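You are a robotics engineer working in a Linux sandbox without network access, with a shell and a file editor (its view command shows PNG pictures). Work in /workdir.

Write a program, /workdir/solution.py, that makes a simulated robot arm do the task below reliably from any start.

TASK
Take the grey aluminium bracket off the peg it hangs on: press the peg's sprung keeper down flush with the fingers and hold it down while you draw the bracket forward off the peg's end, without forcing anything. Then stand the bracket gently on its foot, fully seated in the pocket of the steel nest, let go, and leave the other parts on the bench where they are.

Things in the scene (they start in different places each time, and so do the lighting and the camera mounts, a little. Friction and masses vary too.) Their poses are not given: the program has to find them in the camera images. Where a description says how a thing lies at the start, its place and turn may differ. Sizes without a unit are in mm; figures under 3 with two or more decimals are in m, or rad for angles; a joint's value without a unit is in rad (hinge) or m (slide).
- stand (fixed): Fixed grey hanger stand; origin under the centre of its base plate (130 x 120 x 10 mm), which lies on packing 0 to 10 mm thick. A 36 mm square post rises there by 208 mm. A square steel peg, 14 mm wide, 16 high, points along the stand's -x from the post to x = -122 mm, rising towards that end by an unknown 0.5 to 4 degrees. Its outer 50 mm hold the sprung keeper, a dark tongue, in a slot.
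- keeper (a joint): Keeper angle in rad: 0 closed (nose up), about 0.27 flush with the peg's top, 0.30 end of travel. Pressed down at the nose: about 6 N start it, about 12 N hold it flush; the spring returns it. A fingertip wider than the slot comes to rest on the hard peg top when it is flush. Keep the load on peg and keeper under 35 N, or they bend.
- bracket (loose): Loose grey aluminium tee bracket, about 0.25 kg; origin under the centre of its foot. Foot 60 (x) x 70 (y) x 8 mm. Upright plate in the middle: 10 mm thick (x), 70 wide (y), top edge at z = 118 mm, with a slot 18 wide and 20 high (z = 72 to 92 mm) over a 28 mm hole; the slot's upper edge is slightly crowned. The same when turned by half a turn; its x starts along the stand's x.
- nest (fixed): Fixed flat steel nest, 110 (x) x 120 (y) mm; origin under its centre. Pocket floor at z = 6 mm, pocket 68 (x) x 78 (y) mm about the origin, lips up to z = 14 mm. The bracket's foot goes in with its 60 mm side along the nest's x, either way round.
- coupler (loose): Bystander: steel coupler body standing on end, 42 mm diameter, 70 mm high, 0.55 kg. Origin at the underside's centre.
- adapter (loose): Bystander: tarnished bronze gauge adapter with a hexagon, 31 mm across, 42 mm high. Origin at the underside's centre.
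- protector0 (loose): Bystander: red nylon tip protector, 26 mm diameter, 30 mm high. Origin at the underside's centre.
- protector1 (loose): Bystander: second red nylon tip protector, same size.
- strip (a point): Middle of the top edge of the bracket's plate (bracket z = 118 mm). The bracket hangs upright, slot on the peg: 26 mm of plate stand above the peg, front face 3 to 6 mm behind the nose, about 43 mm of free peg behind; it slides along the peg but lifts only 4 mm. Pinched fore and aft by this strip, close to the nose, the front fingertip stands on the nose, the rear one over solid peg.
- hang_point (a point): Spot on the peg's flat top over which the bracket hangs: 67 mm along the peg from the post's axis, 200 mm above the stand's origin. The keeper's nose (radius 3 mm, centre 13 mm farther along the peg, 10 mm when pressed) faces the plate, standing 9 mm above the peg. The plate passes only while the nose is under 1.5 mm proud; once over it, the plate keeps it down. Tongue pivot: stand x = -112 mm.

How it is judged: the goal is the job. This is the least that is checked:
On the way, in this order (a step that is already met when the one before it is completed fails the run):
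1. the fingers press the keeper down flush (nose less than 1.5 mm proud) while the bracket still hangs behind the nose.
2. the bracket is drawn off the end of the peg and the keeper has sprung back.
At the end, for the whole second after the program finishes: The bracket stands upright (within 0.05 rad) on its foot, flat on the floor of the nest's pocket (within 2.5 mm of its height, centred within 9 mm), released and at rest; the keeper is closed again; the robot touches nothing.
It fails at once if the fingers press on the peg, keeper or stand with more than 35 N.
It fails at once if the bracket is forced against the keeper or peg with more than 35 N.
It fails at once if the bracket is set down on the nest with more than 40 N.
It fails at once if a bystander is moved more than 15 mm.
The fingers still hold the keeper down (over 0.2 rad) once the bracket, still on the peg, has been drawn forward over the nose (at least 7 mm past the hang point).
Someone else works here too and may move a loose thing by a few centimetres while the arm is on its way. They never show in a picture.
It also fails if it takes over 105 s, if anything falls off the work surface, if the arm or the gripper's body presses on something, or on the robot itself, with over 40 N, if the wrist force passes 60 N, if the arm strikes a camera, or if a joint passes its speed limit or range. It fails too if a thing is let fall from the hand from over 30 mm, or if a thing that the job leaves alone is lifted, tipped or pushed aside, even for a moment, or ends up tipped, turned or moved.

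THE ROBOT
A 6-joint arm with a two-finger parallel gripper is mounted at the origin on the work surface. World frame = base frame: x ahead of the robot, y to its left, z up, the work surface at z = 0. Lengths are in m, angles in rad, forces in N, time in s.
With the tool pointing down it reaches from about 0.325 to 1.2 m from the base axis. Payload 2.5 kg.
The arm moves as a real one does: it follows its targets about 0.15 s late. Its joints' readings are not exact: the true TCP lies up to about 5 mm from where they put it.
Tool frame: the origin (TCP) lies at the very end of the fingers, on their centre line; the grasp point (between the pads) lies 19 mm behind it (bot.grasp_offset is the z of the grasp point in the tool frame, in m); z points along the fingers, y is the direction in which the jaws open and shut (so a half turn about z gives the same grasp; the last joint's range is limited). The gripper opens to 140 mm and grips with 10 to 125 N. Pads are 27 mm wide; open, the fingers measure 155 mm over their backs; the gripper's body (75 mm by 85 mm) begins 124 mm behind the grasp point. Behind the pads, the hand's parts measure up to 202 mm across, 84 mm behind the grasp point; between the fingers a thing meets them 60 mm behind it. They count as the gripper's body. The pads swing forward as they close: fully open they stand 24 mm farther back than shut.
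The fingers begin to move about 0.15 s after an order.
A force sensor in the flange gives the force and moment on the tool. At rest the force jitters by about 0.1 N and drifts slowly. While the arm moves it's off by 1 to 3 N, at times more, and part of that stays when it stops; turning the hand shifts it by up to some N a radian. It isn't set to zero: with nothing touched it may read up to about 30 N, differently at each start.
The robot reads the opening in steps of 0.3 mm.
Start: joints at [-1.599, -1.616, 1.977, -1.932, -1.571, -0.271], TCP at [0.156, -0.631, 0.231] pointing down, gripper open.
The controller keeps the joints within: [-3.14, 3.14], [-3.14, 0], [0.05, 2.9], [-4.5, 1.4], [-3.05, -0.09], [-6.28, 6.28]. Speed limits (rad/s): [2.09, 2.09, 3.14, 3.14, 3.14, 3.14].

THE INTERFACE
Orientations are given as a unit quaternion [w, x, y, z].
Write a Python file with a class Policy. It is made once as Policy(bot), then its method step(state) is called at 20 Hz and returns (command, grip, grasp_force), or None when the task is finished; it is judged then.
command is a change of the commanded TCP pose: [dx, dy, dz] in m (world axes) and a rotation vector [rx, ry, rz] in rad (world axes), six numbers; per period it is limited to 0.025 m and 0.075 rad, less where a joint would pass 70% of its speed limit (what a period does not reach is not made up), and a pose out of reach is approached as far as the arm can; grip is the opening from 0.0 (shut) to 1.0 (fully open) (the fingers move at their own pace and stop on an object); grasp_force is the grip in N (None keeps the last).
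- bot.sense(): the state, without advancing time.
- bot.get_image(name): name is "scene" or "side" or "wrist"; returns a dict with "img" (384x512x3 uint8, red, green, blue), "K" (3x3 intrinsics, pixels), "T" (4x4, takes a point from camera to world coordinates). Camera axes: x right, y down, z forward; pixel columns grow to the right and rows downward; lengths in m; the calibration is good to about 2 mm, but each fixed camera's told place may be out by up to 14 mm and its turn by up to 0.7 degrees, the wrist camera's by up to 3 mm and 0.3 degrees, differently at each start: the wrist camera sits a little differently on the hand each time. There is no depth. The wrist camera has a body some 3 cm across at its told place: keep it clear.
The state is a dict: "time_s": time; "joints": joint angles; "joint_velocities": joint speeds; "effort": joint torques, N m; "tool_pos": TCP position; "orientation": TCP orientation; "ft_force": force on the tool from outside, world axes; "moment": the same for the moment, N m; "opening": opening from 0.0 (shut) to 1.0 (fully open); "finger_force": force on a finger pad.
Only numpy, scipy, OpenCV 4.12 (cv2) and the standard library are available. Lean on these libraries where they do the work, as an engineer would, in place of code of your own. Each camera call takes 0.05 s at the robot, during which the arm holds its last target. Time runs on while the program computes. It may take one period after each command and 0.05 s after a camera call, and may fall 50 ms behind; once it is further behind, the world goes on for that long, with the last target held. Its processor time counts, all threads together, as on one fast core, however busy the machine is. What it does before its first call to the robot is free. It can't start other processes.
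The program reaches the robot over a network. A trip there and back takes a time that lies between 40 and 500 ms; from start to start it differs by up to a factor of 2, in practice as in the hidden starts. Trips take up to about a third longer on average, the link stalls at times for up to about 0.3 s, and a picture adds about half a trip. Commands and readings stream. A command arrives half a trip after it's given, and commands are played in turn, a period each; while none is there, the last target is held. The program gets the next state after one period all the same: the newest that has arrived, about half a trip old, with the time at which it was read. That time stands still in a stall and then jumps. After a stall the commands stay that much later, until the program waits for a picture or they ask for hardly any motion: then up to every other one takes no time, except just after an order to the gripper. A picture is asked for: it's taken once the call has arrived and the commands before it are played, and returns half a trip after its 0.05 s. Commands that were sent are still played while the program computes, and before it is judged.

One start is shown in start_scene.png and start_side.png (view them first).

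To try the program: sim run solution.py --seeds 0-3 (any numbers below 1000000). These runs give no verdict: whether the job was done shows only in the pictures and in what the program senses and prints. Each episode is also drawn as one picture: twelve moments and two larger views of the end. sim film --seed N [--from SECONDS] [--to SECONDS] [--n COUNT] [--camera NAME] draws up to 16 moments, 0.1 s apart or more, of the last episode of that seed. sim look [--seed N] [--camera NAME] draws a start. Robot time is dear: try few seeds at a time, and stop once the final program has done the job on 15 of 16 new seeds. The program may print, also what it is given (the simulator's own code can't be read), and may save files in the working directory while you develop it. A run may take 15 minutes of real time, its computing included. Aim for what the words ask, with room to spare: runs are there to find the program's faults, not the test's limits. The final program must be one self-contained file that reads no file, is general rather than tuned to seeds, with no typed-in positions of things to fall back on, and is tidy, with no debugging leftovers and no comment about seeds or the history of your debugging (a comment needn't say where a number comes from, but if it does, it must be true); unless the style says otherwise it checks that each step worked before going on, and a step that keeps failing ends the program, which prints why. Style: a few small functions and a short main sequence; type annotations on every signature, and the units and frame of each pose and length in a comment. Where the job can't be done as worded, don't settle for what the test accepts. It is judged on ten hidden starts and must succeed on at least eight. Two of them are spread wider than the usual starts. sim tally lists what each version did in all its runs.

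View /workdir/start_scene.png

View /workdir/start_side.png

```bash
cd /workdir; ls -la; sim --help; sim run --help; sim film --help; sim look --help; nproc; python3 -c "import sys; print(sys.version)"; pip list 2>/dev/null
```

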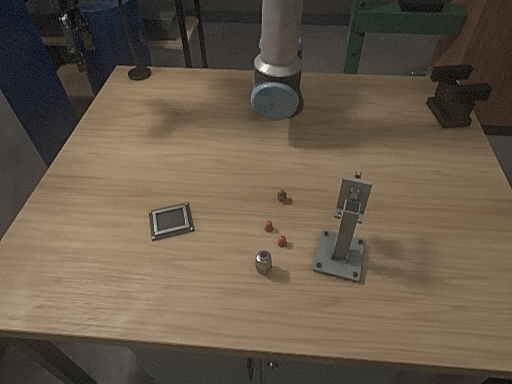

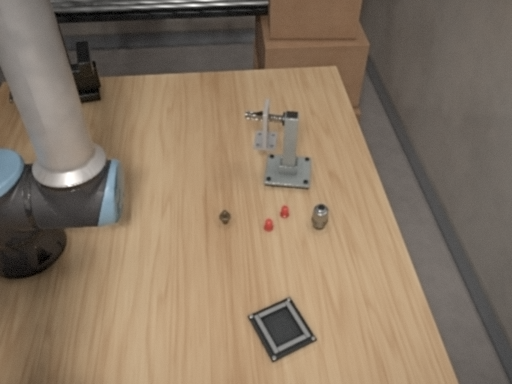

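```text
total 516
drwxr-xr-x  3 agent agent   4096 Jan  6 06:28 .
drwxr-xr-x 23 root  root    4096 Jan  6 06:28 ..
drwxr-xr-x  2 agent agent   4096 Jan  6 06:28 pics
-rw-r--r--  1 agent agent 279506 Jan  1  1970 start_scene.png
-rw-r--r--  1 agent agent 231240 Jan  1  1970 start_side.png
usage: sim [-h] {run,look,film,tally} ...

positional arguments:
  {run,look,film,tally}

options:
  -h, --help            show this help message and exit
usage: sim run [-h] [--seeds SEEDS] [--film] program

positional arguments:
  program

options:
  -h, --help     show this help message and exit
  --seeds SEEDS
  --film
usage: sim film [-h] [--seed SEED] [--from START] [--to STOP] [--n N]
                [--camera CAMERA]

options:
  -h, --help       show this help message and exit
  --seed SEED
  --from START
  --to STOP
  --n N
  --camera CAMERA
usage: sim look [-h] [--seed SEED] [--camera CAMERA]

options:
  -h, --help       show this help message and exit
  --seed SEED
  --camera CAMERA
4
3.13.15 (main, Aug  5 2026, 12:25:43) [GCC 15.3.0]
```

```bash
cd /workdir; for s in 0 1 2 3; do for c in scene side wrist; do sim look --seed $s --camera $c; done; done; ls pics; python3 -c "import cv2,scipy,numpy;print(cv2.__version__,scipy.__version__,numpy.__version__)"; python3 -c "import matplotlib"; sim tally
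```

```text
picture: /workdir/pics/look_1.png
picture: /workdir/pics/look_2.png
picture: /workdir/pics/look_3.png
picture: /workdir/pics/look_4.png
picture: /workdir/pics/look_5.png
picture: /workdir/pics/look_6.png
picture: /workdir/pics/look_7.png
picture: /workdir/pics/look_8.png
picture: /workdir/pics/look_9.png
picture: /workdir/pics/look_10.png
picture: /workdir/pics/look_11.png
picture: /workdir/pics/look_12.png
look_1.png
look_10.png
look_11.png
look_12.png
look_2.png
look_3.png
look_4.png
look_5.png
look_6.png
look_7.png
look_8.png
look_9.png
4.12.0 1.16.1 2.3.5
no runs yet
Traceback (most recent call last):
  File "<string>", line 1, in <module>
    import matplotlib
ModuleNotFoundError: No module named 'matplotlib'
```

```bash
cd /workdir; python3 -c "
import cv2,numpy as np
ims=[cv2.imread(f'pics/look_{i}.png') for i in range(1,13)]
print([i.shape for i in ims])
cv2.imwrite('m.png',np.vstack([np.hstack(ims[i*3:i*3+3]) for i in range(4)]))"
```

View /workdir/m.png

```text
[(384, 512, 3), (384, 512, 3), (384, 512, 3), (384, 512, 3), (384, 512, 3), (384, 512, 3), (384, 512, 3), (384, 512, 3), (384, 512, 3), (384, 512, 3), (384, 512, 3), (384, 512, 3)]
```

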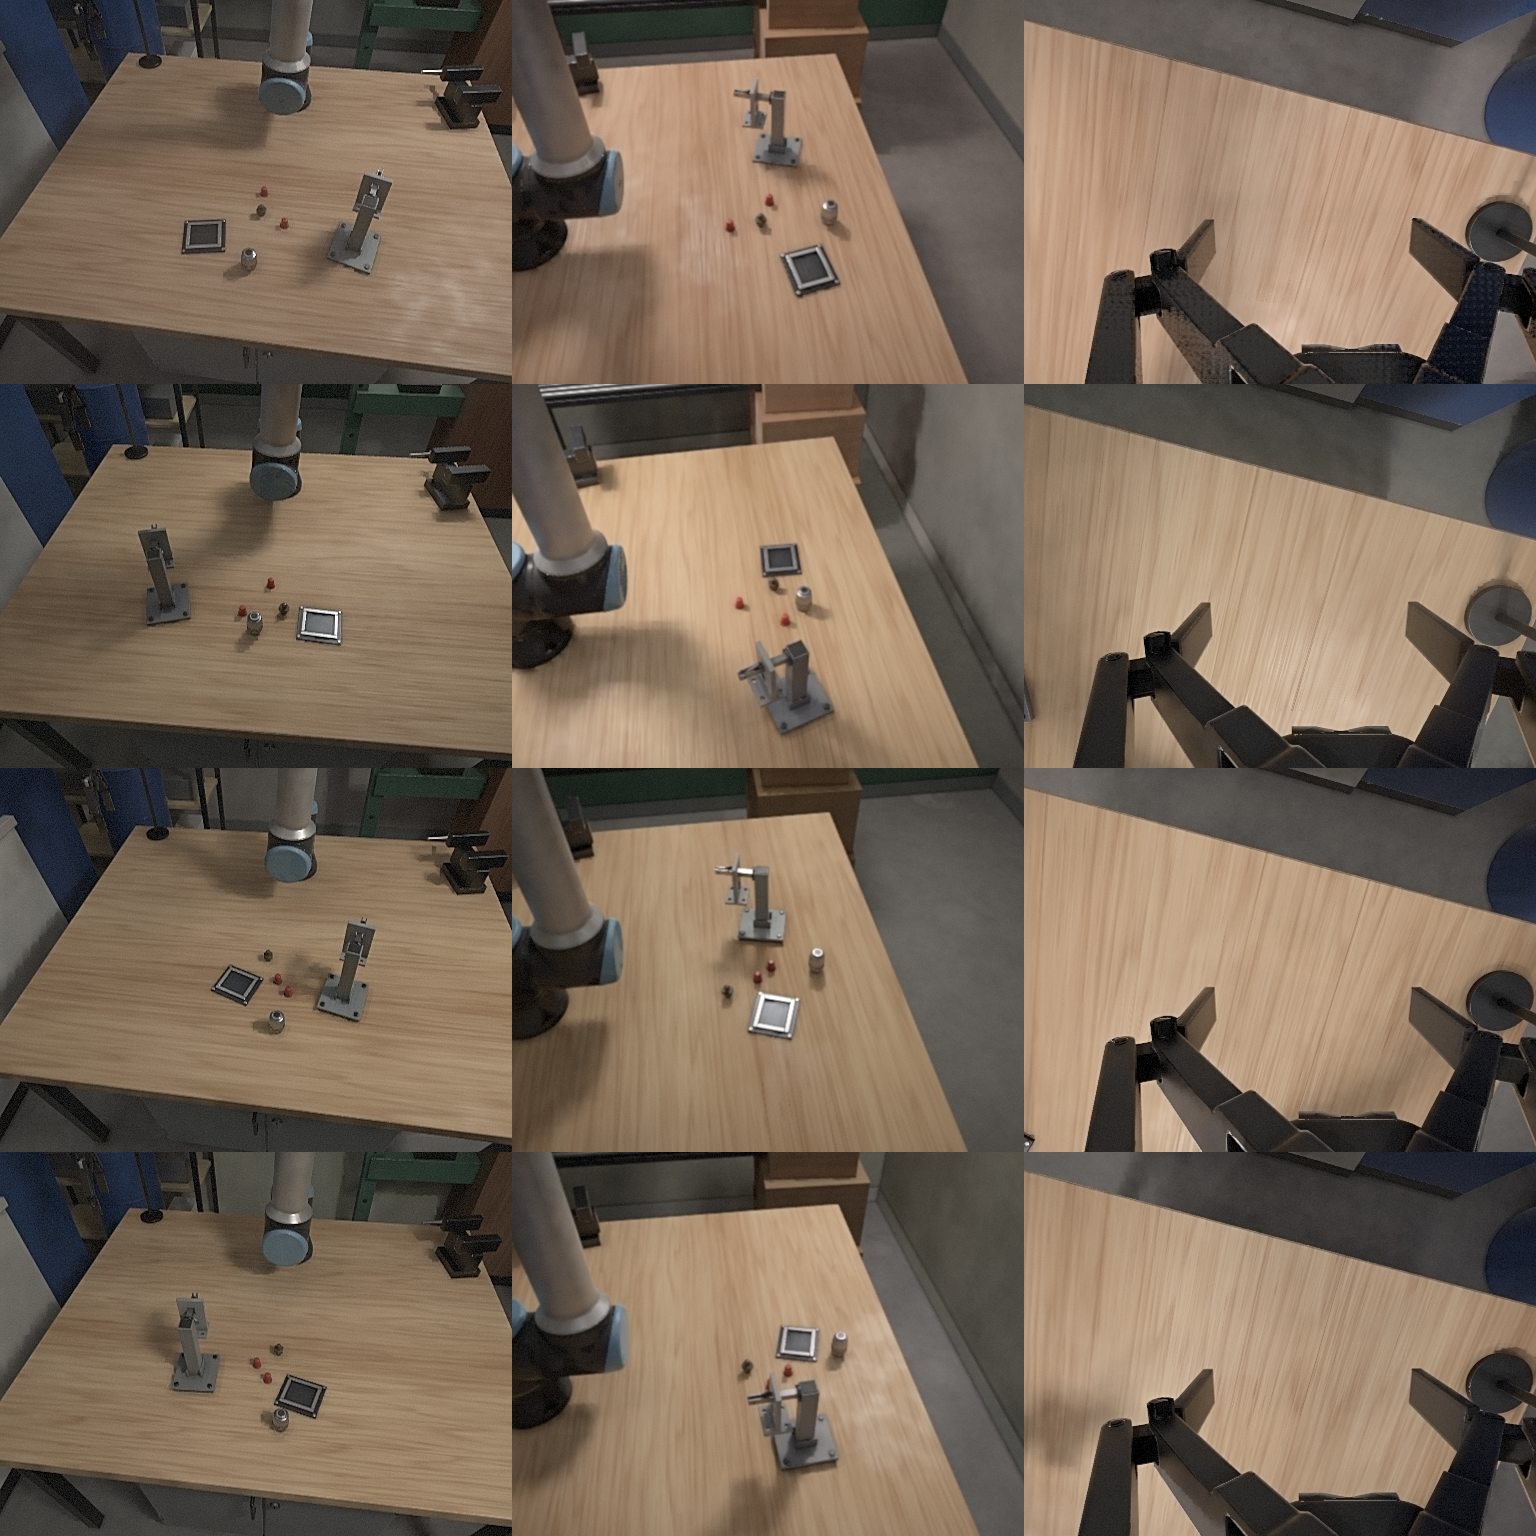

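```bash
cd /workdir; mkdir -p data; cat > probe.py <<'E'
import numpy as np, pickle, time, os
np.set_printoptions(precision=4,suppress=True)
class Policy:
    def __init__(s,bot):
        s.bot=bot; s.n=0
    def step(s,st):
        if s.n==0:
            d={n:s.bot.get_image(n) for n in('scene','side','wrist')}
            d['st']=st
            k=len([f for f in os.listdir('data') if f.startswith('p')])
            pickle.dump(d,open(f'data/p{k}.pkl','wb'))
            if k==0:
                print(st, s.bot.grasp_offset, dir(s.bot))
                for n in('scene','side','wrist'): print(n,d[n]['K'],d[n]['T'],sep='\n')
        s.n+=1
        print(st['time_s'],end=' ')
        if s.n>4: return None
        return np.zeros(6),1.0,None
E
sim run probe.py --seeds 0-11; ls data pics
```

```text
seed 0: ran (2.52 s)
  peaks (forces smoothed over 0.04 s; joint_speed as a share of its limit): {'wrist_N': 0.02, 'joint_speed': 0.0}
  printed:
    0.0 0.8833 0.95 0.9833 1.0583 
seed 1: ran (2.41 s)
  peaks (forces smoothed over 0.04 s; joint_speed as a share of its limit): {'wrist_N': 0.02, 'joint_speed': 0.0}
  printed:
    0.0 0.8 0.8583 0.9083 0.95 
seed 2: ran (2.29 s)
  peaks (forces smoothed over 0.04 s; joint_speed as a share of its limit): {'wrist_N': 0.02, 'joint_speed': 0.0}
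  printed:
    {'time_s': 0.0, 'joints': array([-1.599 , -1.6163,  1.9774, -1.9319, -1.5708, -0.271 ]), 'joint_velocities': array([-0.0003, -0.0004, -0.0002,  0.0006, -0.0004, -0.0006]), 'effort': array([  0.0386, -40.1367, -44.5912,  -4.304 ,  -0.0054,  -0.0336]), 'tool_pos': array([ 0.1563, -0.6309,  0.2312]), 'orientation': array([-0.    ,  0.7875, -0.6163, -0.    ]), 'ft_force': array([ -0.3808,  -3.4298, -13.8005]), 'moment': array([ 0.059 , -0.2114,  0.0517]), 'finger_force': 0.0, 'opening': 0.9993428571428571} -0.0188 ['Unreachable', '__class__', '__delattr__', '__dict__', '__dir__', '__doc__', '__eq__', '__format__', '__ge__', '__getattribute__', '__getstate__', '__gt__', '__hash__', '__init__', '__init_subclass__', '__le__', '__lt__', '__module__', '__ne__', '__new__', '__reduce__', '__reduce_ex__', '__repr__', '__setattr__', '__sizeof__', '__str__', '__subclasshook__', '__weakref__', 'get_image', 'grasp_offset', 'sense']
    scene
    [[375.8421   0.     262.4001]
     [  0.     375.8421 189.0607]
     [  0.       0.       1.    ]]
    [[-0.1326  0.7465 -0.652   1.259 ]
     [ 0.9911  0.0938 -0.0943  0.0683]
     [-0.0092 -0.6587 -0.7523  0.8874]
     [ 0.      0.      0.      1.    ]]
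    side
    [[485.6414   0.     262.7104]
     [  0.     485.6414 184.308 ]
     [  0.       0.       1.    ]]
    [[ 0.9879 -0.1069  0.1122  0.5046]
     [-0.1545 -0.7404  0.6542 -0.785 ]
     [ 0.0131 -0.6636 -0.7479  1.0145]
     [ 0.      0.      0.      1.    ]]
    wrist
    [[293.5042   0.     260.3363]
     [  0.     293.5042 193.4326]
     [  0.       0.       1.    ]]
    [[-0.9706 -0.2346 -0.0539  0.1936]
     [-0.2407  0.9449  0.2218 -0.7008]
     [-0.0011  0.2283 -0.9736  0.4542]
     [ 0.      0.      0.      1.    ]]
    0.0 0.725 0.7667 0.825 0.8833 
seed 3: ran (2.38 s)
  peaks (forces smoothed over 0.04 s; joint_speed as a share of its limit): {'wrist_N': 0.02, 'joint_speed': 0.0}
  printed:
    0.0 0.7667 0.8333 0.875 0.925 
seed 4: ran (2.15 s)
  peaks (forces smoothed over 0.04 s; joint_speed as a share of its limit): {'wrist_N': 0.02, 'joint_speed': 0.0}
  printed:
    0.0 0.6 0.6417 0.6917 0.7333 
seed 5: ran (2.73 s)
  peaks (forces smoothed over 0.04 s; joint_speed as a share of its limit): {'wrist_N': 0.02, 'joint_speed': 0.0}
  printed:
    0.0 1.0917 1.15 1.1833 1.2167 
seed 6: ran (2.27 s)
  peaks (forces smoothed over 0.04 s; joint_speed as a share of its limit): {'wrist_N': 0.02, 'joint_speed': 0.0}
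  printed:
    0.0 0.6917 0.7417 0.7917 0.8333 
seed 7: ran (2.15 s)
  peaks (forces smoothed over 0.04 s; joint_speed as a share of its limit): {'wrist_N': 0.02, 'joint_speed': 0.0}
  printed:
    0.0 0.5833 0.6333 0.6917 0.7333 
seed 8: ran (2.27 s)
  peaks (forces smoothed over 0.04 s; joint_speed as a share of its limit): {'wrist_N': 0.02, 'joint_speed': 0.0}
  printed:
    0.0 0.7 0.75 0.7917 0.85 
seed 9: ran (2.4 s)
  peaks (forces smoothed over 0.04 s; joint_speed as a share of its limit): {'wrist_N': 0.02, 'joint_speed': 0.0}
  printed:
    0.0 0.7917 0.8417 0.875 0.9167 
seed 10: ran (2.28 s)
  peaks (forces smoothed over 0.04 s; joint_speed as a share of its limit): {'wrist_N': 0.02, 'joint_speed': 0.0}
  printed:
    0.0 0.6833 0.7417 0.7917 0.8417 
seed 11: ran (2.13 s)
  peaks (forces smoothed over 0.04 s; joint_speed as a share of its limit): {'wrist_N': 0.02, 'joint_speed': 0.0}
  printed:
    0.0 0.575 0.6167 0.675 0.7333 
seed 0 drawn, picture: /workdir/pics/film_12_0.png
seed 1 drawn, picture: /workdir/pics/film_12_1.png
seed 2 drawn, picture: /workdir/pics/film_12_2.png
seed 3 drawn, picture: /workdir/pics/film_12_3.png
seed 4 drawn, picture: /workdir/pics/film_12_4.png
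seed 5 drawn, picture: /workdir/pics/film_12_5.png
seed 6 drawn, picture: /workdir/pics/film_12_6.png
seed 7 drawn, picture: /workdir/pics/film_12_7.png
seed 8 drawn, picture: /workdir/pics/film_12_8.png
seed 9 drawn, picture: /workdir/pics/film_12_9.png
seed 10 drawn, picture: /workdir/pics/film_12_10.png
seed 11 drawn, picture: /workdir/pics/film_12_11.png
12 run
data:
p0.pkl
p1.pkl
p10.pkl
p11.pkl
p2.pkl
p3.pkl
p4.pkl
p5.pkl
p6.pkl
p7.pkl
p8.pkl
p9.pkl

pics:
film_12_0.png
film_12_1.png
film_12_10.png
film_12_11.png
film_12_2.png
film_12_3.png
film_12_4.png
film_12_5.png
film_12_6.png
film_12_7.png
film_12_8.png
film_12_9.png
look_1.png
look_10.png
look_11.png
look_12.png
look_2.png
look_3.png
look_4.png
look_5.png
look_6.png
look_7.png
look_8.png
look_9.png
```

```bash
cd /workdir; cat > ortho.py <<'E'
import pickle,cv2,numpy as np
from scipy.spatial.transform import Rotation as R
np.set_printoptions(precision=4,suppress=True)
def proj(v,P):
    c=(P-v['T'][:3,3])@v['T'][:3,:3]; u=c@v['K'].T; return u[...,:2]/u[...,2:]
X,Y=np.meshgrid(np.arange(.3,1.0,.003),np.arange(.55,-.55,-.003))
P=np.dstack([X,Y,0*X+.01])
rows=[]
for k in range(12):
    d=pickle.load(open(f'data/p{k}.pkl','rb'))
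    o=[cv2.remap(d[n]['img'],proj(d[n],P).astype('f4'),None,1)[...,::-1] for n in('scene','side')]
    rows.append(np.hstack(o))
    st=d['st']; Rt=R.from_quat(st['orientation'],scalar_first=True).as_matrix()
    print(Rt.T@(d['wrist']['T'][:3,3]-st['tool_pos']), d['wrist']['K'][0], d['scene']['T'][:3,3], d['side']['T'][:3,3])
print(Rt.T@d['wrist']['T'][:3,:3],Rt)
cv2.imwrite('m.png',np.vstack([np.hstack(rows[i*4:i*4+4]) for i in range(3)]))
E
python3 ortho.py
```

View /workdir/m.png

```text
[ 0.0768 -0.0194 -0.223 ] [293.5042   0.     260.3363] [1.259  0.0683 0.8874] [ 0.5046 -0.785   1.0145]
[ 0.0768 -0.0194 -0.223 ] [293.5042   0.     260.3363] [1.2615 0.0533 0.8902] [ 0.4853 -0.7753  0.9789]
[ 0.0768 -0.0195 -0.223 ] [293.5042   0.     260.3363] [1.2496 0.033  0.866 ] [ 0.5053 -0.793   0.9909]
[ 0.0768 -0.0195 -0.223 ] [293.5042   0.     260.3363] [1.2429 0.0543 0.9105] [ 0.5059 -0.8068  0.9744]
[ 0.0768 -0.0194 -0.223 ] [293.5042   0.     260.3363] [1.2573 0.0759 0.8971] [ 0.5203 -0.824   1.0054]
[ 0.0768 -0.0195 -0.223 ] [293.5042   0.     260.3363] [1.2467 0.0536 0.9024] [ 0.5028 -0.7973  0.9942]
[ 0.0768 -0.0195 -0.223 ] [293.5042   0.     260.3363] [1.2331 0.0455 0.8676] [ 0.4862 -0.806   0.999 ]
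[ 0.0768 -0.0194 -0.223 ] [293.5042   0.     260.3363] [1.2531 0.0465 0.8946] [ 0.4833 -0.7963  0.9993]
[ 0.0768 -0.0195 -0.223 ] [293.5042   0.     260.3363] [1.2795 0.0577 0.8664] [ 0.5172 -0.8089  1.0195]
[ 0.0768 -0.0194 -0.223 ] [293.5042   0.     260.3363] [1.2455 0.0657 0.8794] [ 0.5175 -0.7877  0.9944]
[ 0.0768 -0.0194 -0.223 ] [293.5042   0.     260.3363] [1.2463 0.0666 0.8927] [ 0.5201 -0.7796  1.0173]
[ 0.0768 -0.0194 -0.223 ] [293.5042   0.     260.3363] [1.2362 0.0729 0.8894] [ 0.5155 -0.8097  1.0257]
[[ 0.0003 -0.9736 -0.2283]
 [ 1.      0.0006 -0.001 ]
 [ 0.0011 -0.2283  0.9736]] [[ 0.2404 -0.9707  0.    ]
 [-0.9707 -0.2404 -0.0001]
 [ 0.0001  0.     -1.    ]]
```

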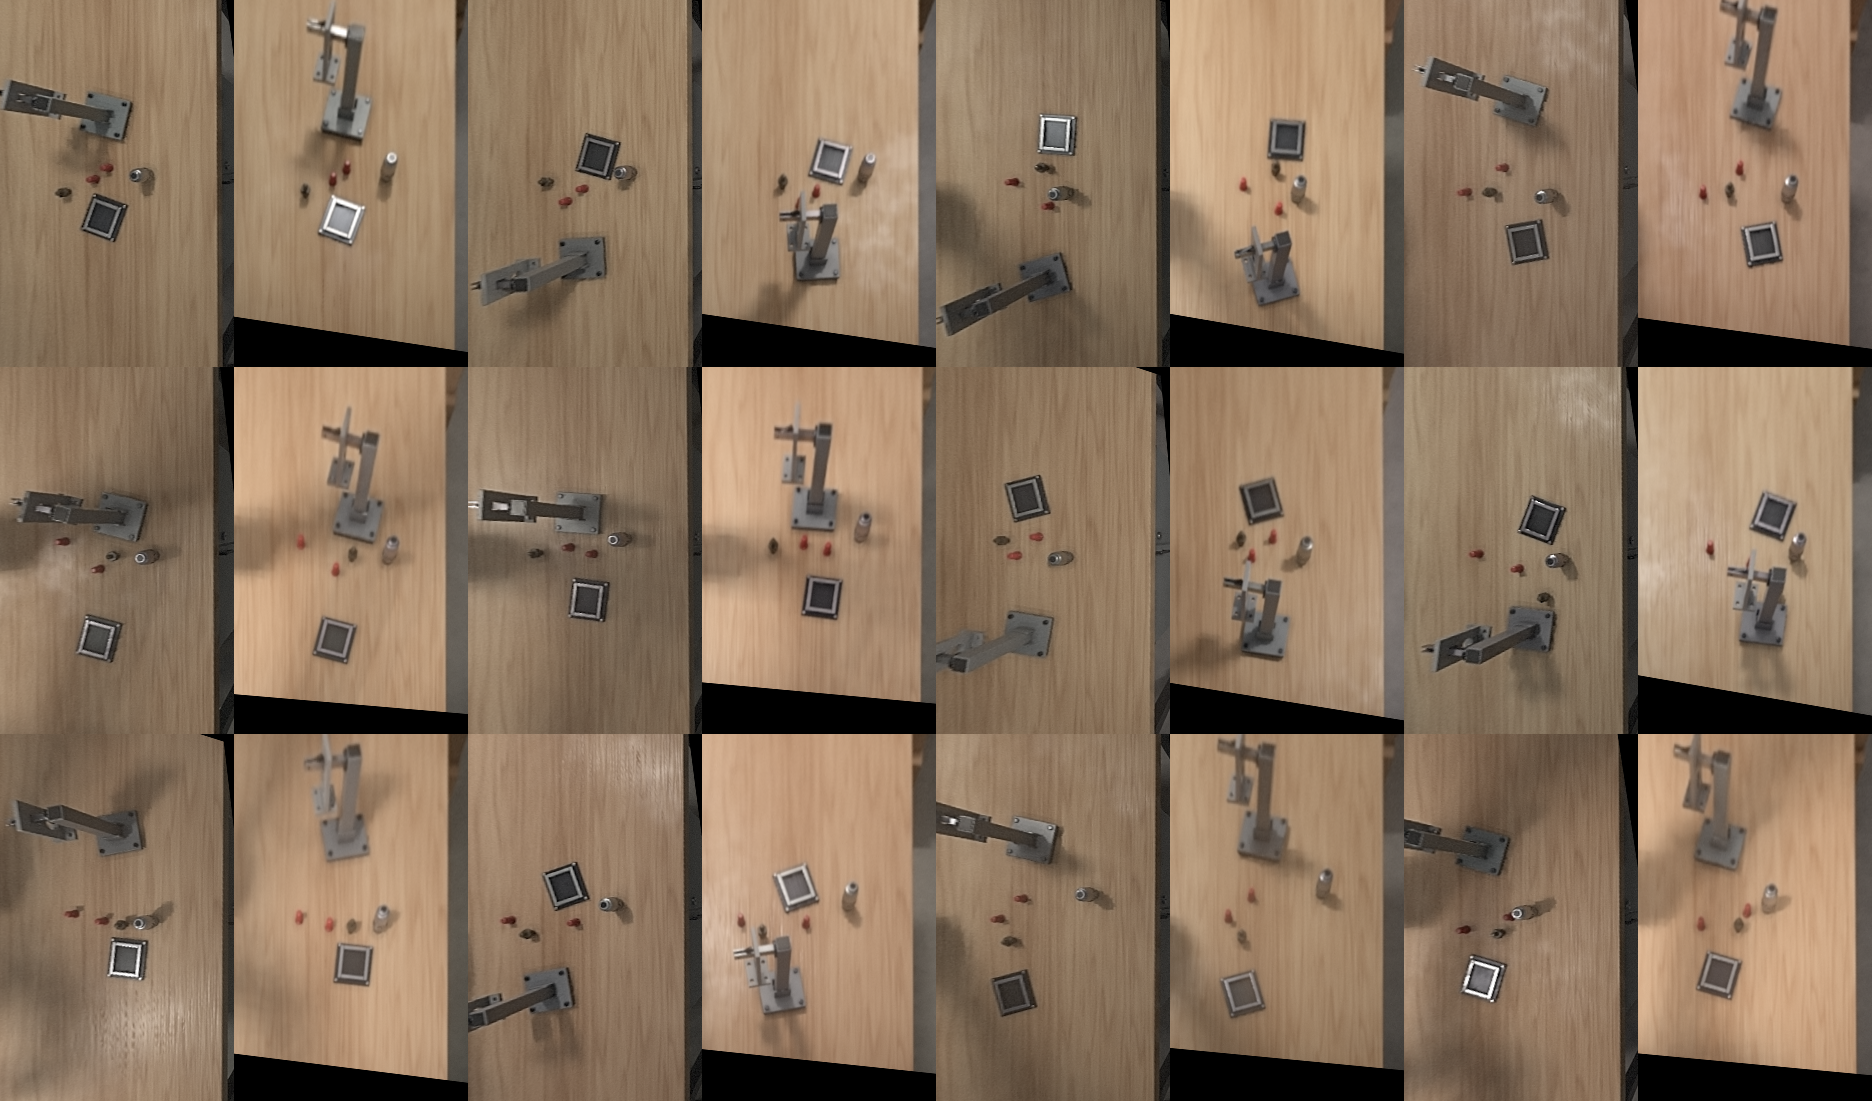

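```bash
cd /workdir; cat > coarse.py <<'E'
import cv2,numpy as np
from scipy.spatial.transform import Rotation
def project(view,pts):
    T=view['T']; uv=(pts-T[:3,3])@T[:3,:3]@view['K'].T
    return uv[...,:2]/uv[...,2:]
def sample(img,uv):
    return cv2.remap(img,uv.astype(np.float32),None,cv2.INTER_LINEAR)
def greyness(view):
    rgb=cv2.GaussianBlur(view['img'].astype(np.float32),(0,0),1.0)
    warmth=(rgb[...,0]-rgb[...,2])/(rgb.sum(2)+10)
    wood=np.median(warmth[100:300,130:380])
    return np.clip((0.8-warmth/wood)/0.35,0,1).astype(np.float32)
def coarse(views):
    cell=.005
    X,Y=np.meshgrid(np.arange(.25,1.05,cell),np.arange(-.65,.65,cell))
    greys=[greyness(v) for v in views]
    def layer(z):
        P=np.dstack([X,Y,np.full_like(X,z)])
        return np.min([sample(g,project(v,P)) for g,v in zip(greys,views)],axis=0)
    flat=layer(.012)
    blob=2*cv2.blur(flat,(21,21))-2*cv2.blur(flat,(41,41))
    post=cv2.blur(np.mean([layer(z) for z in np.arange(.06,.21,.02)],axis=0),(5,5))
    i=np.unravel_index(np.argmax(blob*post),X.shape)
    stand=np.array([X[i],Y[i]])
    far=np.hypot(X-stand[0],Y-stand[1])>.16
    j=np.unravel_index(np.argmax(blob*far),X.shape)
    nest=np.array([X[j],Y[j]])
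    yaws=np.radians(np.arange(-180,180,3))
    loc=np.array([(-.067,y,z) for y in np.linspace(-.03,.03,5) for z in np.linspace(.11,.22,6)]+[(x,0,.195) for x in np.linspace(-.12,-.03,10)])
    P=np.array([Rotation.from_euler('z',a).apply(loc) for a in yaws])+[*stand,.005]
    sc=np.sum([sample(g,project(v,P)) for g,v in zip(greys,views)],axis=0).mean(1)
    w=np.clip(sc-sc.max()+.15,0,None)
    yaw=np.angle(w@np.exp(1j*yaws))
    return stand,yaw,nest,(blob[i],post[i],blob[j],sc.max()),(flat,post)
if __name__=='__main__':
    import pickle,time
    o=[]
    for k in range(12):
        d=pickle.load(open(f'data/p{k}.pkl','rb'));t=time.time()
        s,y,n,q,(f,p)=coarse([d['scene'],d['side']])
        print(k,s.round(3),np.degrees(y).round(),n.round(3),np.round(q,2),round(time.time()-t,2))
        im=(np.dstack([f,f,np.maximum(f*.5,p)])*255).astype('u1')
        for c in(s,n): cv2.circle(im,(int((c[0]-.25)/.005),int((c[1]+.65)/.005)),2,(0,255,0),-1)
        o.append(im[::-1])
    cv2.imwrite('m.png',cv2.resize(np.vstack([np.hstack(o[:6]),np.hstack(o[6:])]),None,fx=1.6,fy=1.6))
E
python3 coarse.py
```

View /workdir/m.png

```text
0 [0.63 0.2 ] -21.0 [ 0.615 -0.105] [1.28 0.63 1.2  1.58] 0.04
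1 [ 0.645 -0.22 ] 4.0 [0.69  0.075] [1.18 0.61 1.22 1.82] 0.03
2 [ 0.61  -0.285] 23.0 [0.65 0.14] [1.17 0.57 1.18 1.49] 0.03
3 [0.65  0.245] -18.0 [ 0.665 -0.175] [1.2  0.44 1.29 1.28] 0.03
4 [0.67 0.1 ] -14.0 [ 0.6   -0.265] [1.27 0.79 1.22 1.33] 0.03
5 [ 1.045 -0.395] -92.0 [0.64 0.12] [0.91 0.79 1.3  1.69] 0.03
6 [ 0.585 -0.25 ] -11.0 [0.575 0.155] [1.25 0.78 1.16 1.9 ] 0.03
7 [ 0.67  -0.225] 0.0 [0.705 0.1  ] [1.27 0.87 1.14 1.73] 0.03
8 [0.635 0.24 ] 2.0 [ 1.045 -0.445] [1.03 0.65 1.03 1.51] 0.03
9 [ 0.54  -0.215] 13.0 [0.585 0.09 ] [1.19 0.55 1.16 1.79] 0.03
10 [ 1.045 -0.4  ] -91.0 [0.58 0.24] [0.84 0.85 0.97 1.78] 0.03
11 [0.545 0.2  ] -14.0 [ 0.54 -0.17] [1.18 0.61 1.14 1.03] 0.03
```

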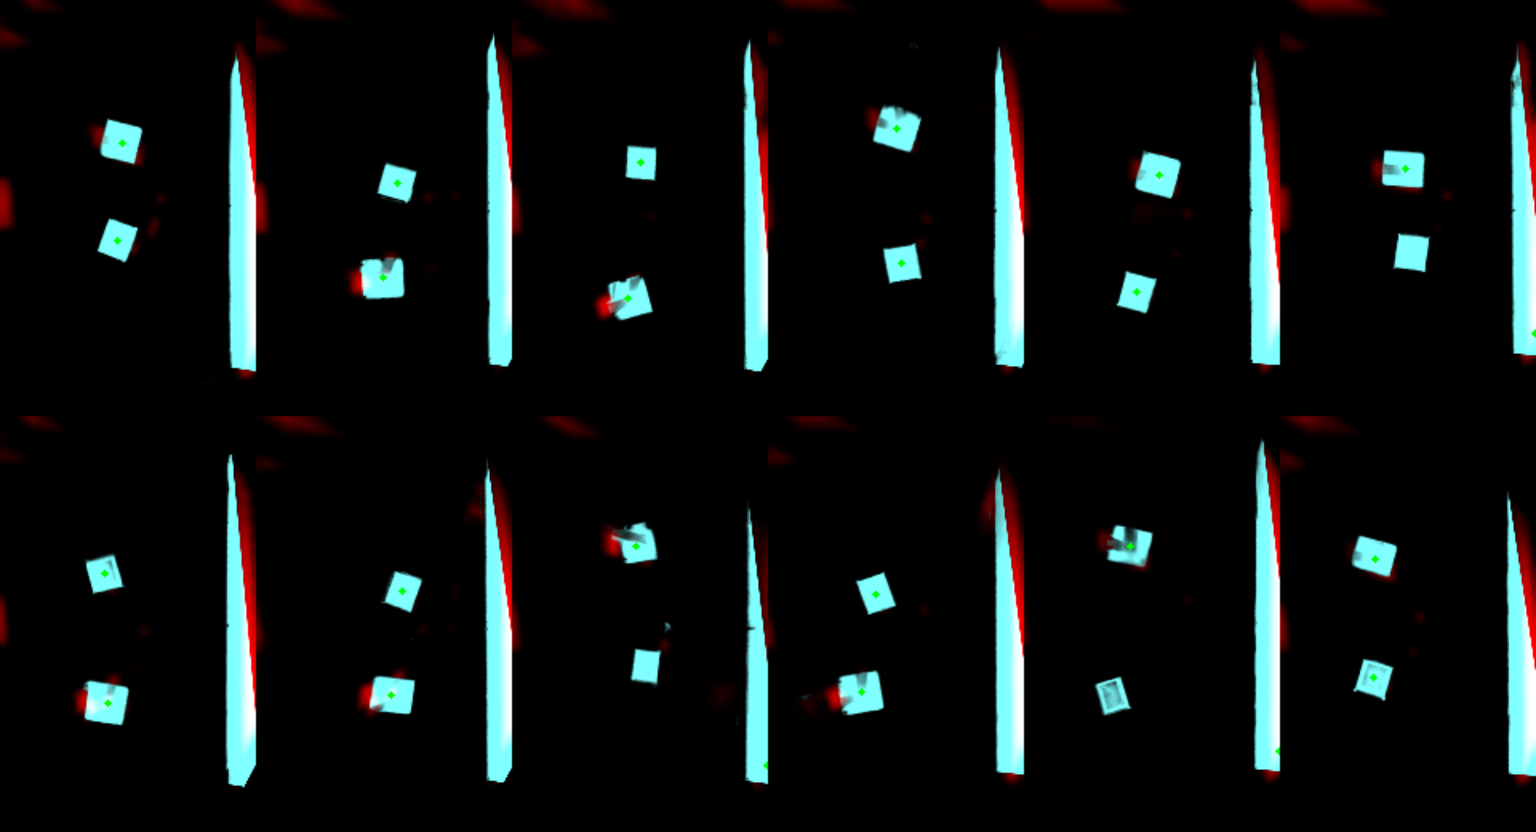

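```bash
cd /workdir; python3 - <<'E'
s=open('coarse.py').read()
a=s.index('def coarse'); b=s.index("if __name__")
s=s[:a].replace('(0.8-warmth/wood)/0.35','(0.9-warmth/wood)/0.25')+'''def coarse(views):
    cell=.003; x0,y0=.25,-.6
    X,Y=np.meshgrid(np.arange(x0,.93,cell),np.arange(y0,.6,cell))
    greys=[greyness(v) for v in views]
    def grey_at(P): return np.min([sample(g,project(v,P)) for g,v in zip(greys,views)],axis=0)
    flat=grey_at(np.dstack([X,Y,np.full_like(X,.012)]))
    m=cv2.morphologyEx((flat>.4).astype('u1'),cv2.MORPH_CLOSE,np.ones((3,3)))
    cs,_=cv2.findContours(m,cv2.RETR_EXTERNAL,cv2.CHAIN_APPROX_SIMPLE)
    m=cv2.drawContours(m,cs,-1,1,-1)
    m=cv2.morphologyEx(m,cv2.MORPH_OPEN,cv2.getStructuringElement(cv2.MORPH_ELLIPSE,(15,15)))
    cs,_=cv2.findContours(m,cv2.RETR_EXTERNAL,cv2.CHAIN_APPROX_SIMPLE)
    out=[]
    for c in cs:
        (u,v),(w,h),a=cv2.minAreaRect(c)
        if .07<min(w,h)*cell and max(w,h)*cell<.19:
            xy=np.array([x0+u*cell,y0+v*cell])
            P=np.array([[[*xy,z] for z in np.linspace(.08,.2,13)]])
            out.append((grey_at(P).mean(),xy,np.radians((a+45)%90-45),w*cell,h*cell))
    out.sort(key=lambda o:o[0])
    return out,flat
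if __name__=='__main__':
    import pickle,time
    o=[]
    for k in range(12):
        d=pickle.load(open(f'data/p{k}.pkl','rb'));t=time.time()
        r,f=coarse([d['scene'],d['side']])
        print(k,[(round(float(a[0]),2),a[1].round(3).tolist(),round(np.degrees(a[2])),round(a[3],3),round(a[4],3)) for a in r])
        o.append((f[::-1]*255).astype('u1'))
    cv2.imwrite('m.png',np.vstack([np.hstack(o[:6]),np.hstack(o[6:])]))
'''
open('coarse.py','w').write(s)
E
python3 coarse.py
```

View /workdir/m.png

```text
0 [(0.15, [0.617, -0.104], -21, 0.119, 0.106), (0.9, [0.625, 0.205], -14, 0.12, 0.119)]
1 [(0.0, [0.687, 0.073], -13, 0.114, 0.112), (1.0, [0.642, -0.222], 3, 0.139, 0.13)]
2 [(0.0, [0.651, 0.138], 0, 0.093, 0.108), (0.95, [0.61, -0.286], 15, 0.133, 0.124)]
3 [(0.09, [0.666, -0.176], 11, 0.11, 0.111), (1.0, [0.652, 0.248], -16, 0.131, 0.135)]
4 [(0.21, [0.601, -0.266], -16, 0.115, 0.101), (1.0, [0.666, 0.101], -15, 0.127, 0.128)]
5 [(0.11, [0.662, -0.14], -9, 0.115, 0.107), (0.96, [0.634, 0.12], -4, 0.114, 0.135)]
6 [(0.0, [0.574, 0.156], 16, 0.102, 0.115), (0.96, [0.574, -0.248], -9, 0.128, 0.143)]
7 [(0.0, [0.704, 0.103], -20, 0.115, 0.101), (1.0, [0.673, -0.224], -7, 0.113, 0.135)]
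8 [(0.0, [0.664, -0.135], -7, 0.106, 0.086), (1.0, [0.64, 0.247], 21, 0.117, 0.126)]
9 [(0.02, [0.586, 0.092], 18, 0.1, 0.115), (0.97, [0.536, -0.218], 9, 0.136, 0.127)]
10 [(0.0, [0.523, -0.228], 15, 0.091, 0.105), (0.47, [0.577, 0.24], -13, 0.116, 0.13)]
11 [(0.14, [0.542, -0.172], -16, 0.113, 0.1), (0.91, [0.54, 0.209], -15, 0.106, 0.131)]
```

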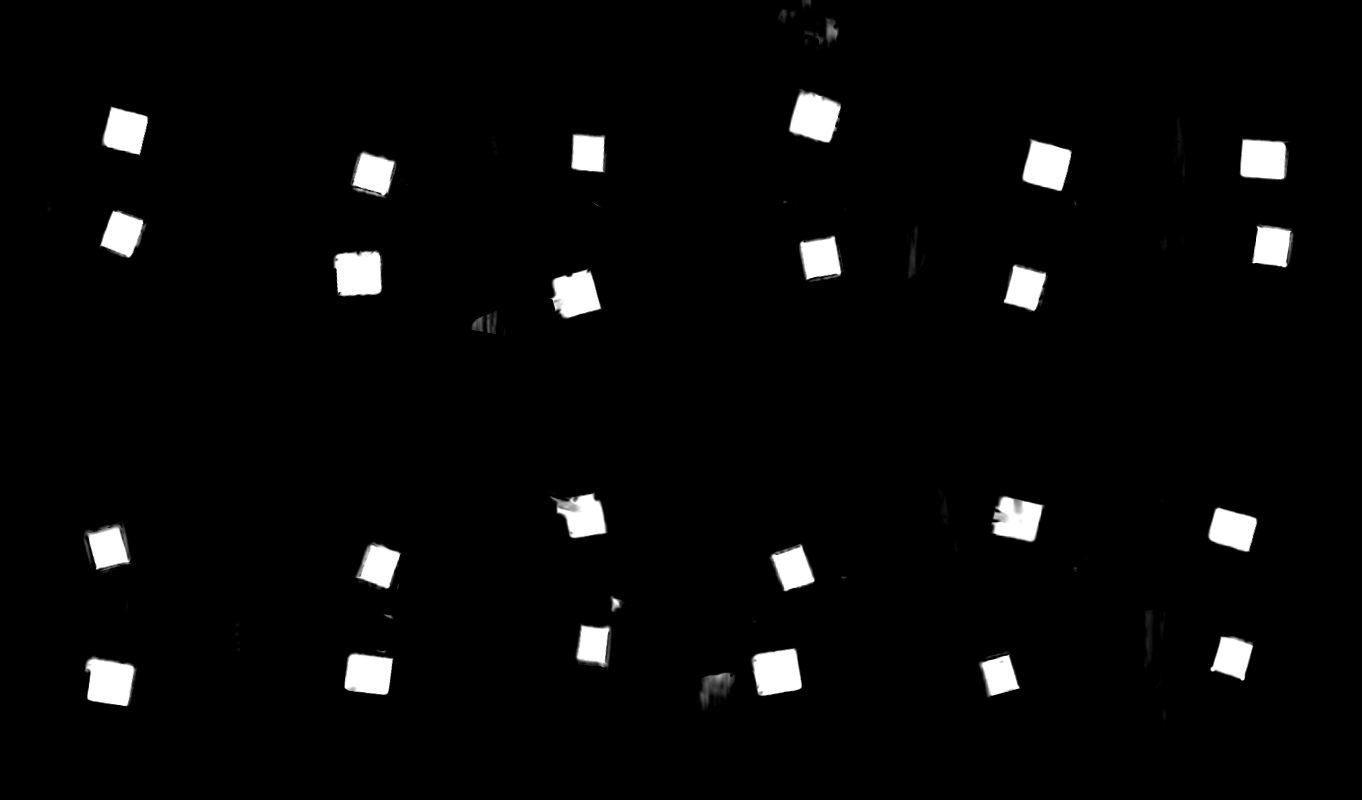

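```bash
cd /workdir; python3 - <<'E'
s=open('coarse.py').read()
s=s[:s.index('if __name__')]+'''
import pickle
class Policy:
    def __init__(s,bot):
        s.bot=bot; s.g=s.main(); s.log=[]
    def step(s,st):
        s.st=st; s.log.append((st,getattr(s,'pos',None)))
        return next(s.g,None)
    def move(s,p,yaw,v=.3):
        p=np.array(p); p0=s.pos.copy(); y0=s.yaw
        n=int(max(np.linalg.norm(p-p0)/v,abs(yaw-y0)/1.3,.4)*1.57/.05)+1
        for i in range(1,n+1):
            f=.5-.5*np.cos(np.pi*i/n); q=p0+f*(p-p0); y=y0+f*(yaw-y0)
            c=np.r_[q-s.pos,0,0,y-s.yaw]; s.pos=q; s.yaw=y
            yield c,s.grip,None
    def wait(s,t):
        for i in range(int(t/.05)): yield np.zeros(6),s.grip,None
    def main(s):
        b=s.bot; D={'fixed':[b.get_image(n) for n in('scene','side')],'nest':[],'stand':[]}
        r,_=coarse(D['fixed']); nest,stand=r[0],r[-1]; D['coarse']=r
        s.pos=s.st['tool_pos'].copy(); Rm=Rotation.from_quat(s.st['orientation'],scalar_first=True).as_matrix(); s.yaw=np.arctan2(Rm[1,0],Rm[0,0]); s.grip=1.
        def shot(k):
            yield from s.wait(.6)
            v=b.get_image('wrist'); v['st']=b.sense(); v['cmd']=(s.pos.copy(),s.yaw); D[k].append(v)
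        yield from s.move(s.pos+[.05,0,.1],s.yaw)
        yield from s.move([*nest[1],.33],nest[2]+np.pi/2)
        yield from s.move([*nest[1],.12],nest[2]+np.pi/2)
        yield from shot('nest')
        yield from s.move([*nest[1],.12],nest[2]-np.pi/2)
        yield from shot('nest')
        yield from s.move([*nest[1],.3],nest[2]-np.pi/2)
        a=stand[2]; h=stand[1]-.067*np.array([np.cos(a),np.sin(a)])
        yield from s.move([*h,.3],a-np.pi/2)
        for k in range(3):
            yield from s.move([*h,.255],a-np.pi/2*(k+1))
            yield from shot('stand')
        s.grip=.25
        yield from s.wait(1.5)
        yield from shot('stand')
        s.grip=.085
        yield from s.wait(1)
        yield from shot('stand')
        D['log']=s.log
        name=f"data/w_{abs(s.log[0][0]['ft_force'][2])*1000:.0f}.pkl"; print(name)
        pickle.dump(D,open(name,'wb'))
'''
open('probe.py','w').write(s)
E
sim run probe.py --seeds 0-3; python3 - <<'E'
import pickle,glob,cv2,numpy as np
rows=[]
for f in sorted(glob.glob('/workdir/data/w_*')):
    D=pickle.load(open(f,'rb')); print(f)
    rows.append(np.hstack([v['img'][...,::-1] for v in D['nest'][:1]+D['stand'][:3]]))
    for v in D['nest']+D['stand']: print(((v['st']['tool_pos']-v['cmd'][0])*1000).round(2),v['st']['ft_force'].round(1),v['st']['opening'],v['st']['time_s'],v['st']['joints'].round(2))
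cv2.imwrite('/workdir/m.png',np.vstack(rows))
E
```

View /workdir/m.png

```text
seed 0: ran (27.82 s)
  peaks (forces smoothed over 0.04 s; joint_speed as a share of its limit): {'wrist_N': 1.62, 'joint_speed': 0.41}
  printed:
    data/w_16044.pkl
seed 1: ran (28.19 s)
  peaks (forces smoothed over 0.04 s; joint_speed as a share of its limit): {'wrist_N': 1.61, 'joint_speed': 0.41}
  printed:
    data/w_4140.pkl
seed 2: ran (26.02 s)
  peaks (forces smoothed over 0.04 s; joint_speed as a share of its limit): {'wrist_N': 1.61, 'joint_speed': 0.41}
  printed:
    data/w_13800.pkl
seed 3: ran (27.32 s)
  peaks (forces smoothed over 0.04 s; joint_speed as a share of its limit): {'wrist_N': 1.53, 'joint_speed': 0.41}
  printed:
    data/w_597.pkl
seed 0 drawn, picture: /workdir/pics/film_16_0.png
seed 1 drawn, picture: /workdir/pics/film_16_1.png
seed 2 drawn, picture: /workdir/pics/film_16_2.png
seed 3 drawn, picture: /workdir/pics/film_16_3.png
4 run
/workdir/data/w_13800.pkl
[-0.01 -0.02  0.01] [ -2.5  -1.5 -13.4] 0.9993428571428571 6.5083 [-0.45 -1.57  2.15 -2.15 -1.57 -1.65]
[-0.01 -0.03  0.03] [ -1.   -4.4 -13.5] 0.9993428571428571 11.0917 [-0.45 -1.57  2.15 -2.15 -1.57  1.49]
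[-0.01  0.    0.03] [ -1.   -4.3 -13.7] 0.9993428571428571 15.225 [ 0.08 -1.72  2.02 -1.88 -1.57  1.9 ]
[-0.03 -0.02 -0.  ] [ -3.2  -3.9 -13.5] 0.9993428571428571 17.9083 [ 0.08 -1.72  2.02 -1.88 -1.57  3.47]
[-0.01 -0.03  0.02] [ -3.1  -1.5 -13.7] 0.9993428571428571 20.6 [ 0.08 -1.72  2.02 -1.88 -1.57  5.04]
[-0.02  0.01  0.03] [ -3.   -1.7 -13.7] 0.25077142857142853 22.8917 [ 0.08 -1.72  2.02 -1.88 -1.57  5.04]
[-0.01 -0.01  0.02] [ -3.   -1.6 -13.5] 0.08421428571428571 24.675 [ 0.08 -1.72  2.02 -1.88 -1.57  5.04]
/workdir/data/w_16044.pkl
[-0.01 -0.02 -0.01] [  1.8  -3.8 -15.8] 0.9993428571428571 6.9083 [-0.51 -1.46  2.03 -2.14 -1.57 -2.28]
[ 0.01 -0.    0.01] [  5.    9.5 -16.2] 0.9993428571428571 11.575 [-0.51 -1.46  2.03 -2.14 -1.57  0.86]
[ 0.03 -0.02  0.05] [  8.    8.4 -15.9] 0.9993428571428571 16.4 [ 0.15 -1.64  1.95 -1.89 -1.57  2.01]
[-0.   -0.01  0.  ] [  9.   -1.7 -16.1] 0.9993428571428571 19.2167 [ 0.15 -1.64  1.95 -1.89 -1.57  3.58]
[ 0.02 -0.03  0.02] [ -0.7  -2.1 -16. ] 0.9993428571428571 22.0333 [ 0.15 -1.64  1.95 -1.89 -1.57  5.15]
[-0.01 -0.03  0.01] [ -0.8  -2.2 -16.1] 0.25077142857142853 24.5 [ 0.15 -1.64  1.95 -1.89 -1.57  5.15]
[0.01 0.   0.03] [ -0.8  -2.1 -16.1] 0.08421428571428571 26.4333 [ 0.15 -1.64  1.95 -1.89 -1.57  5.15]
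/workdir/data/w_4140.pkl
[-0.01  0.    0.  ] [-3.4 -1.1 -3.7] 0.9993428571428571 7.725 [-0.06 -1.5   2.08 -2.15 -1.57 -1.63]
[0.03 0.   0.04] [ 0.5 -9.9 -4.1] 0.9993428571428571 12.3667 [-0.06 -1.5   2.08 -2.15 -1.57  1.52]
[-0.01 -0.01  0.01] [ 1.3 -9.2 -3.6] 0.9993428571428571 17.2167 [-0.79 -1.68  1.99 -1.88 -1.57  0.52]
[0.01 0.   0.02] [-5.  -8.5 -3.8] 0.9993428571428571 19.9167 [-0.79 -1.68  1.99 -1.88 -1.57  2.09]
[-0.02  0.01 -0.02] [-4.  -1.7 -3.7] 0.9993428571428571 22.6667 [-0.79 -1.68  1.99 -1.88 -1.57  3.67]
[-0.01 -0.    0.01] [-4.1 -1.7 -3.5] 0.25077142857142853 25.0 [-0.79 -1.68  1.99 -1.88 -1.57  3.67]
[-0.    0.02  0.  ] [-4.2 -1.7 -3.5] 0.08421428571428571 26.8 [-0.79 -1.68  1.99 -1.88 -1.57  3.66]
/workdir/data/w_597.pkl
[-0.03  0.01 -0.01] [ 2.2 -1.9  0.5] 0.9993428571428571 7.575 [-0.15 -1.46  2.03 -2.14 -1.57 -1.49]
[-0.02  0.02  0.02] [ 4.5 -0.5  0.4] 0.9993428571428571 12.2083 [-0.15 -1.46  2.03 -2.14 -1.57  1.65]
[-0.01  0.01  0.01] [ 4.5 -0.4  0.6] 0.9993428571428571 16.3167 [-0.66 -1.69  2.   -1.88 -1.57  0.86]
[-0.02  0.01 -0.  ] [ 4.6 -2.1  0.1] 0.9993428571428571 19.0667 [-0.66 -1.69  2.   -1.88 -1.57  2.43]
[-0.02 -0.    0.01] [ 2.5 -2.2  0.9] 0.9993428571428571 21.7667 [-0.66 -1.69  2.   -1.88 -1.57  4.  ]
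[-0.02  0.01  0.01] [ 2.6 -2.1  0.8] 0.25077142857142853 24.1083 [-0.66 -1.69  2.   -1.88 -1.57  4.  ]
[-0.01 -0.01  0.01] [ 2.4 -2.3  0.7] 0.08421428571428571 25.9583 [-0.66 -1.69  2.   -1.88 -1.57  4.  ]
```

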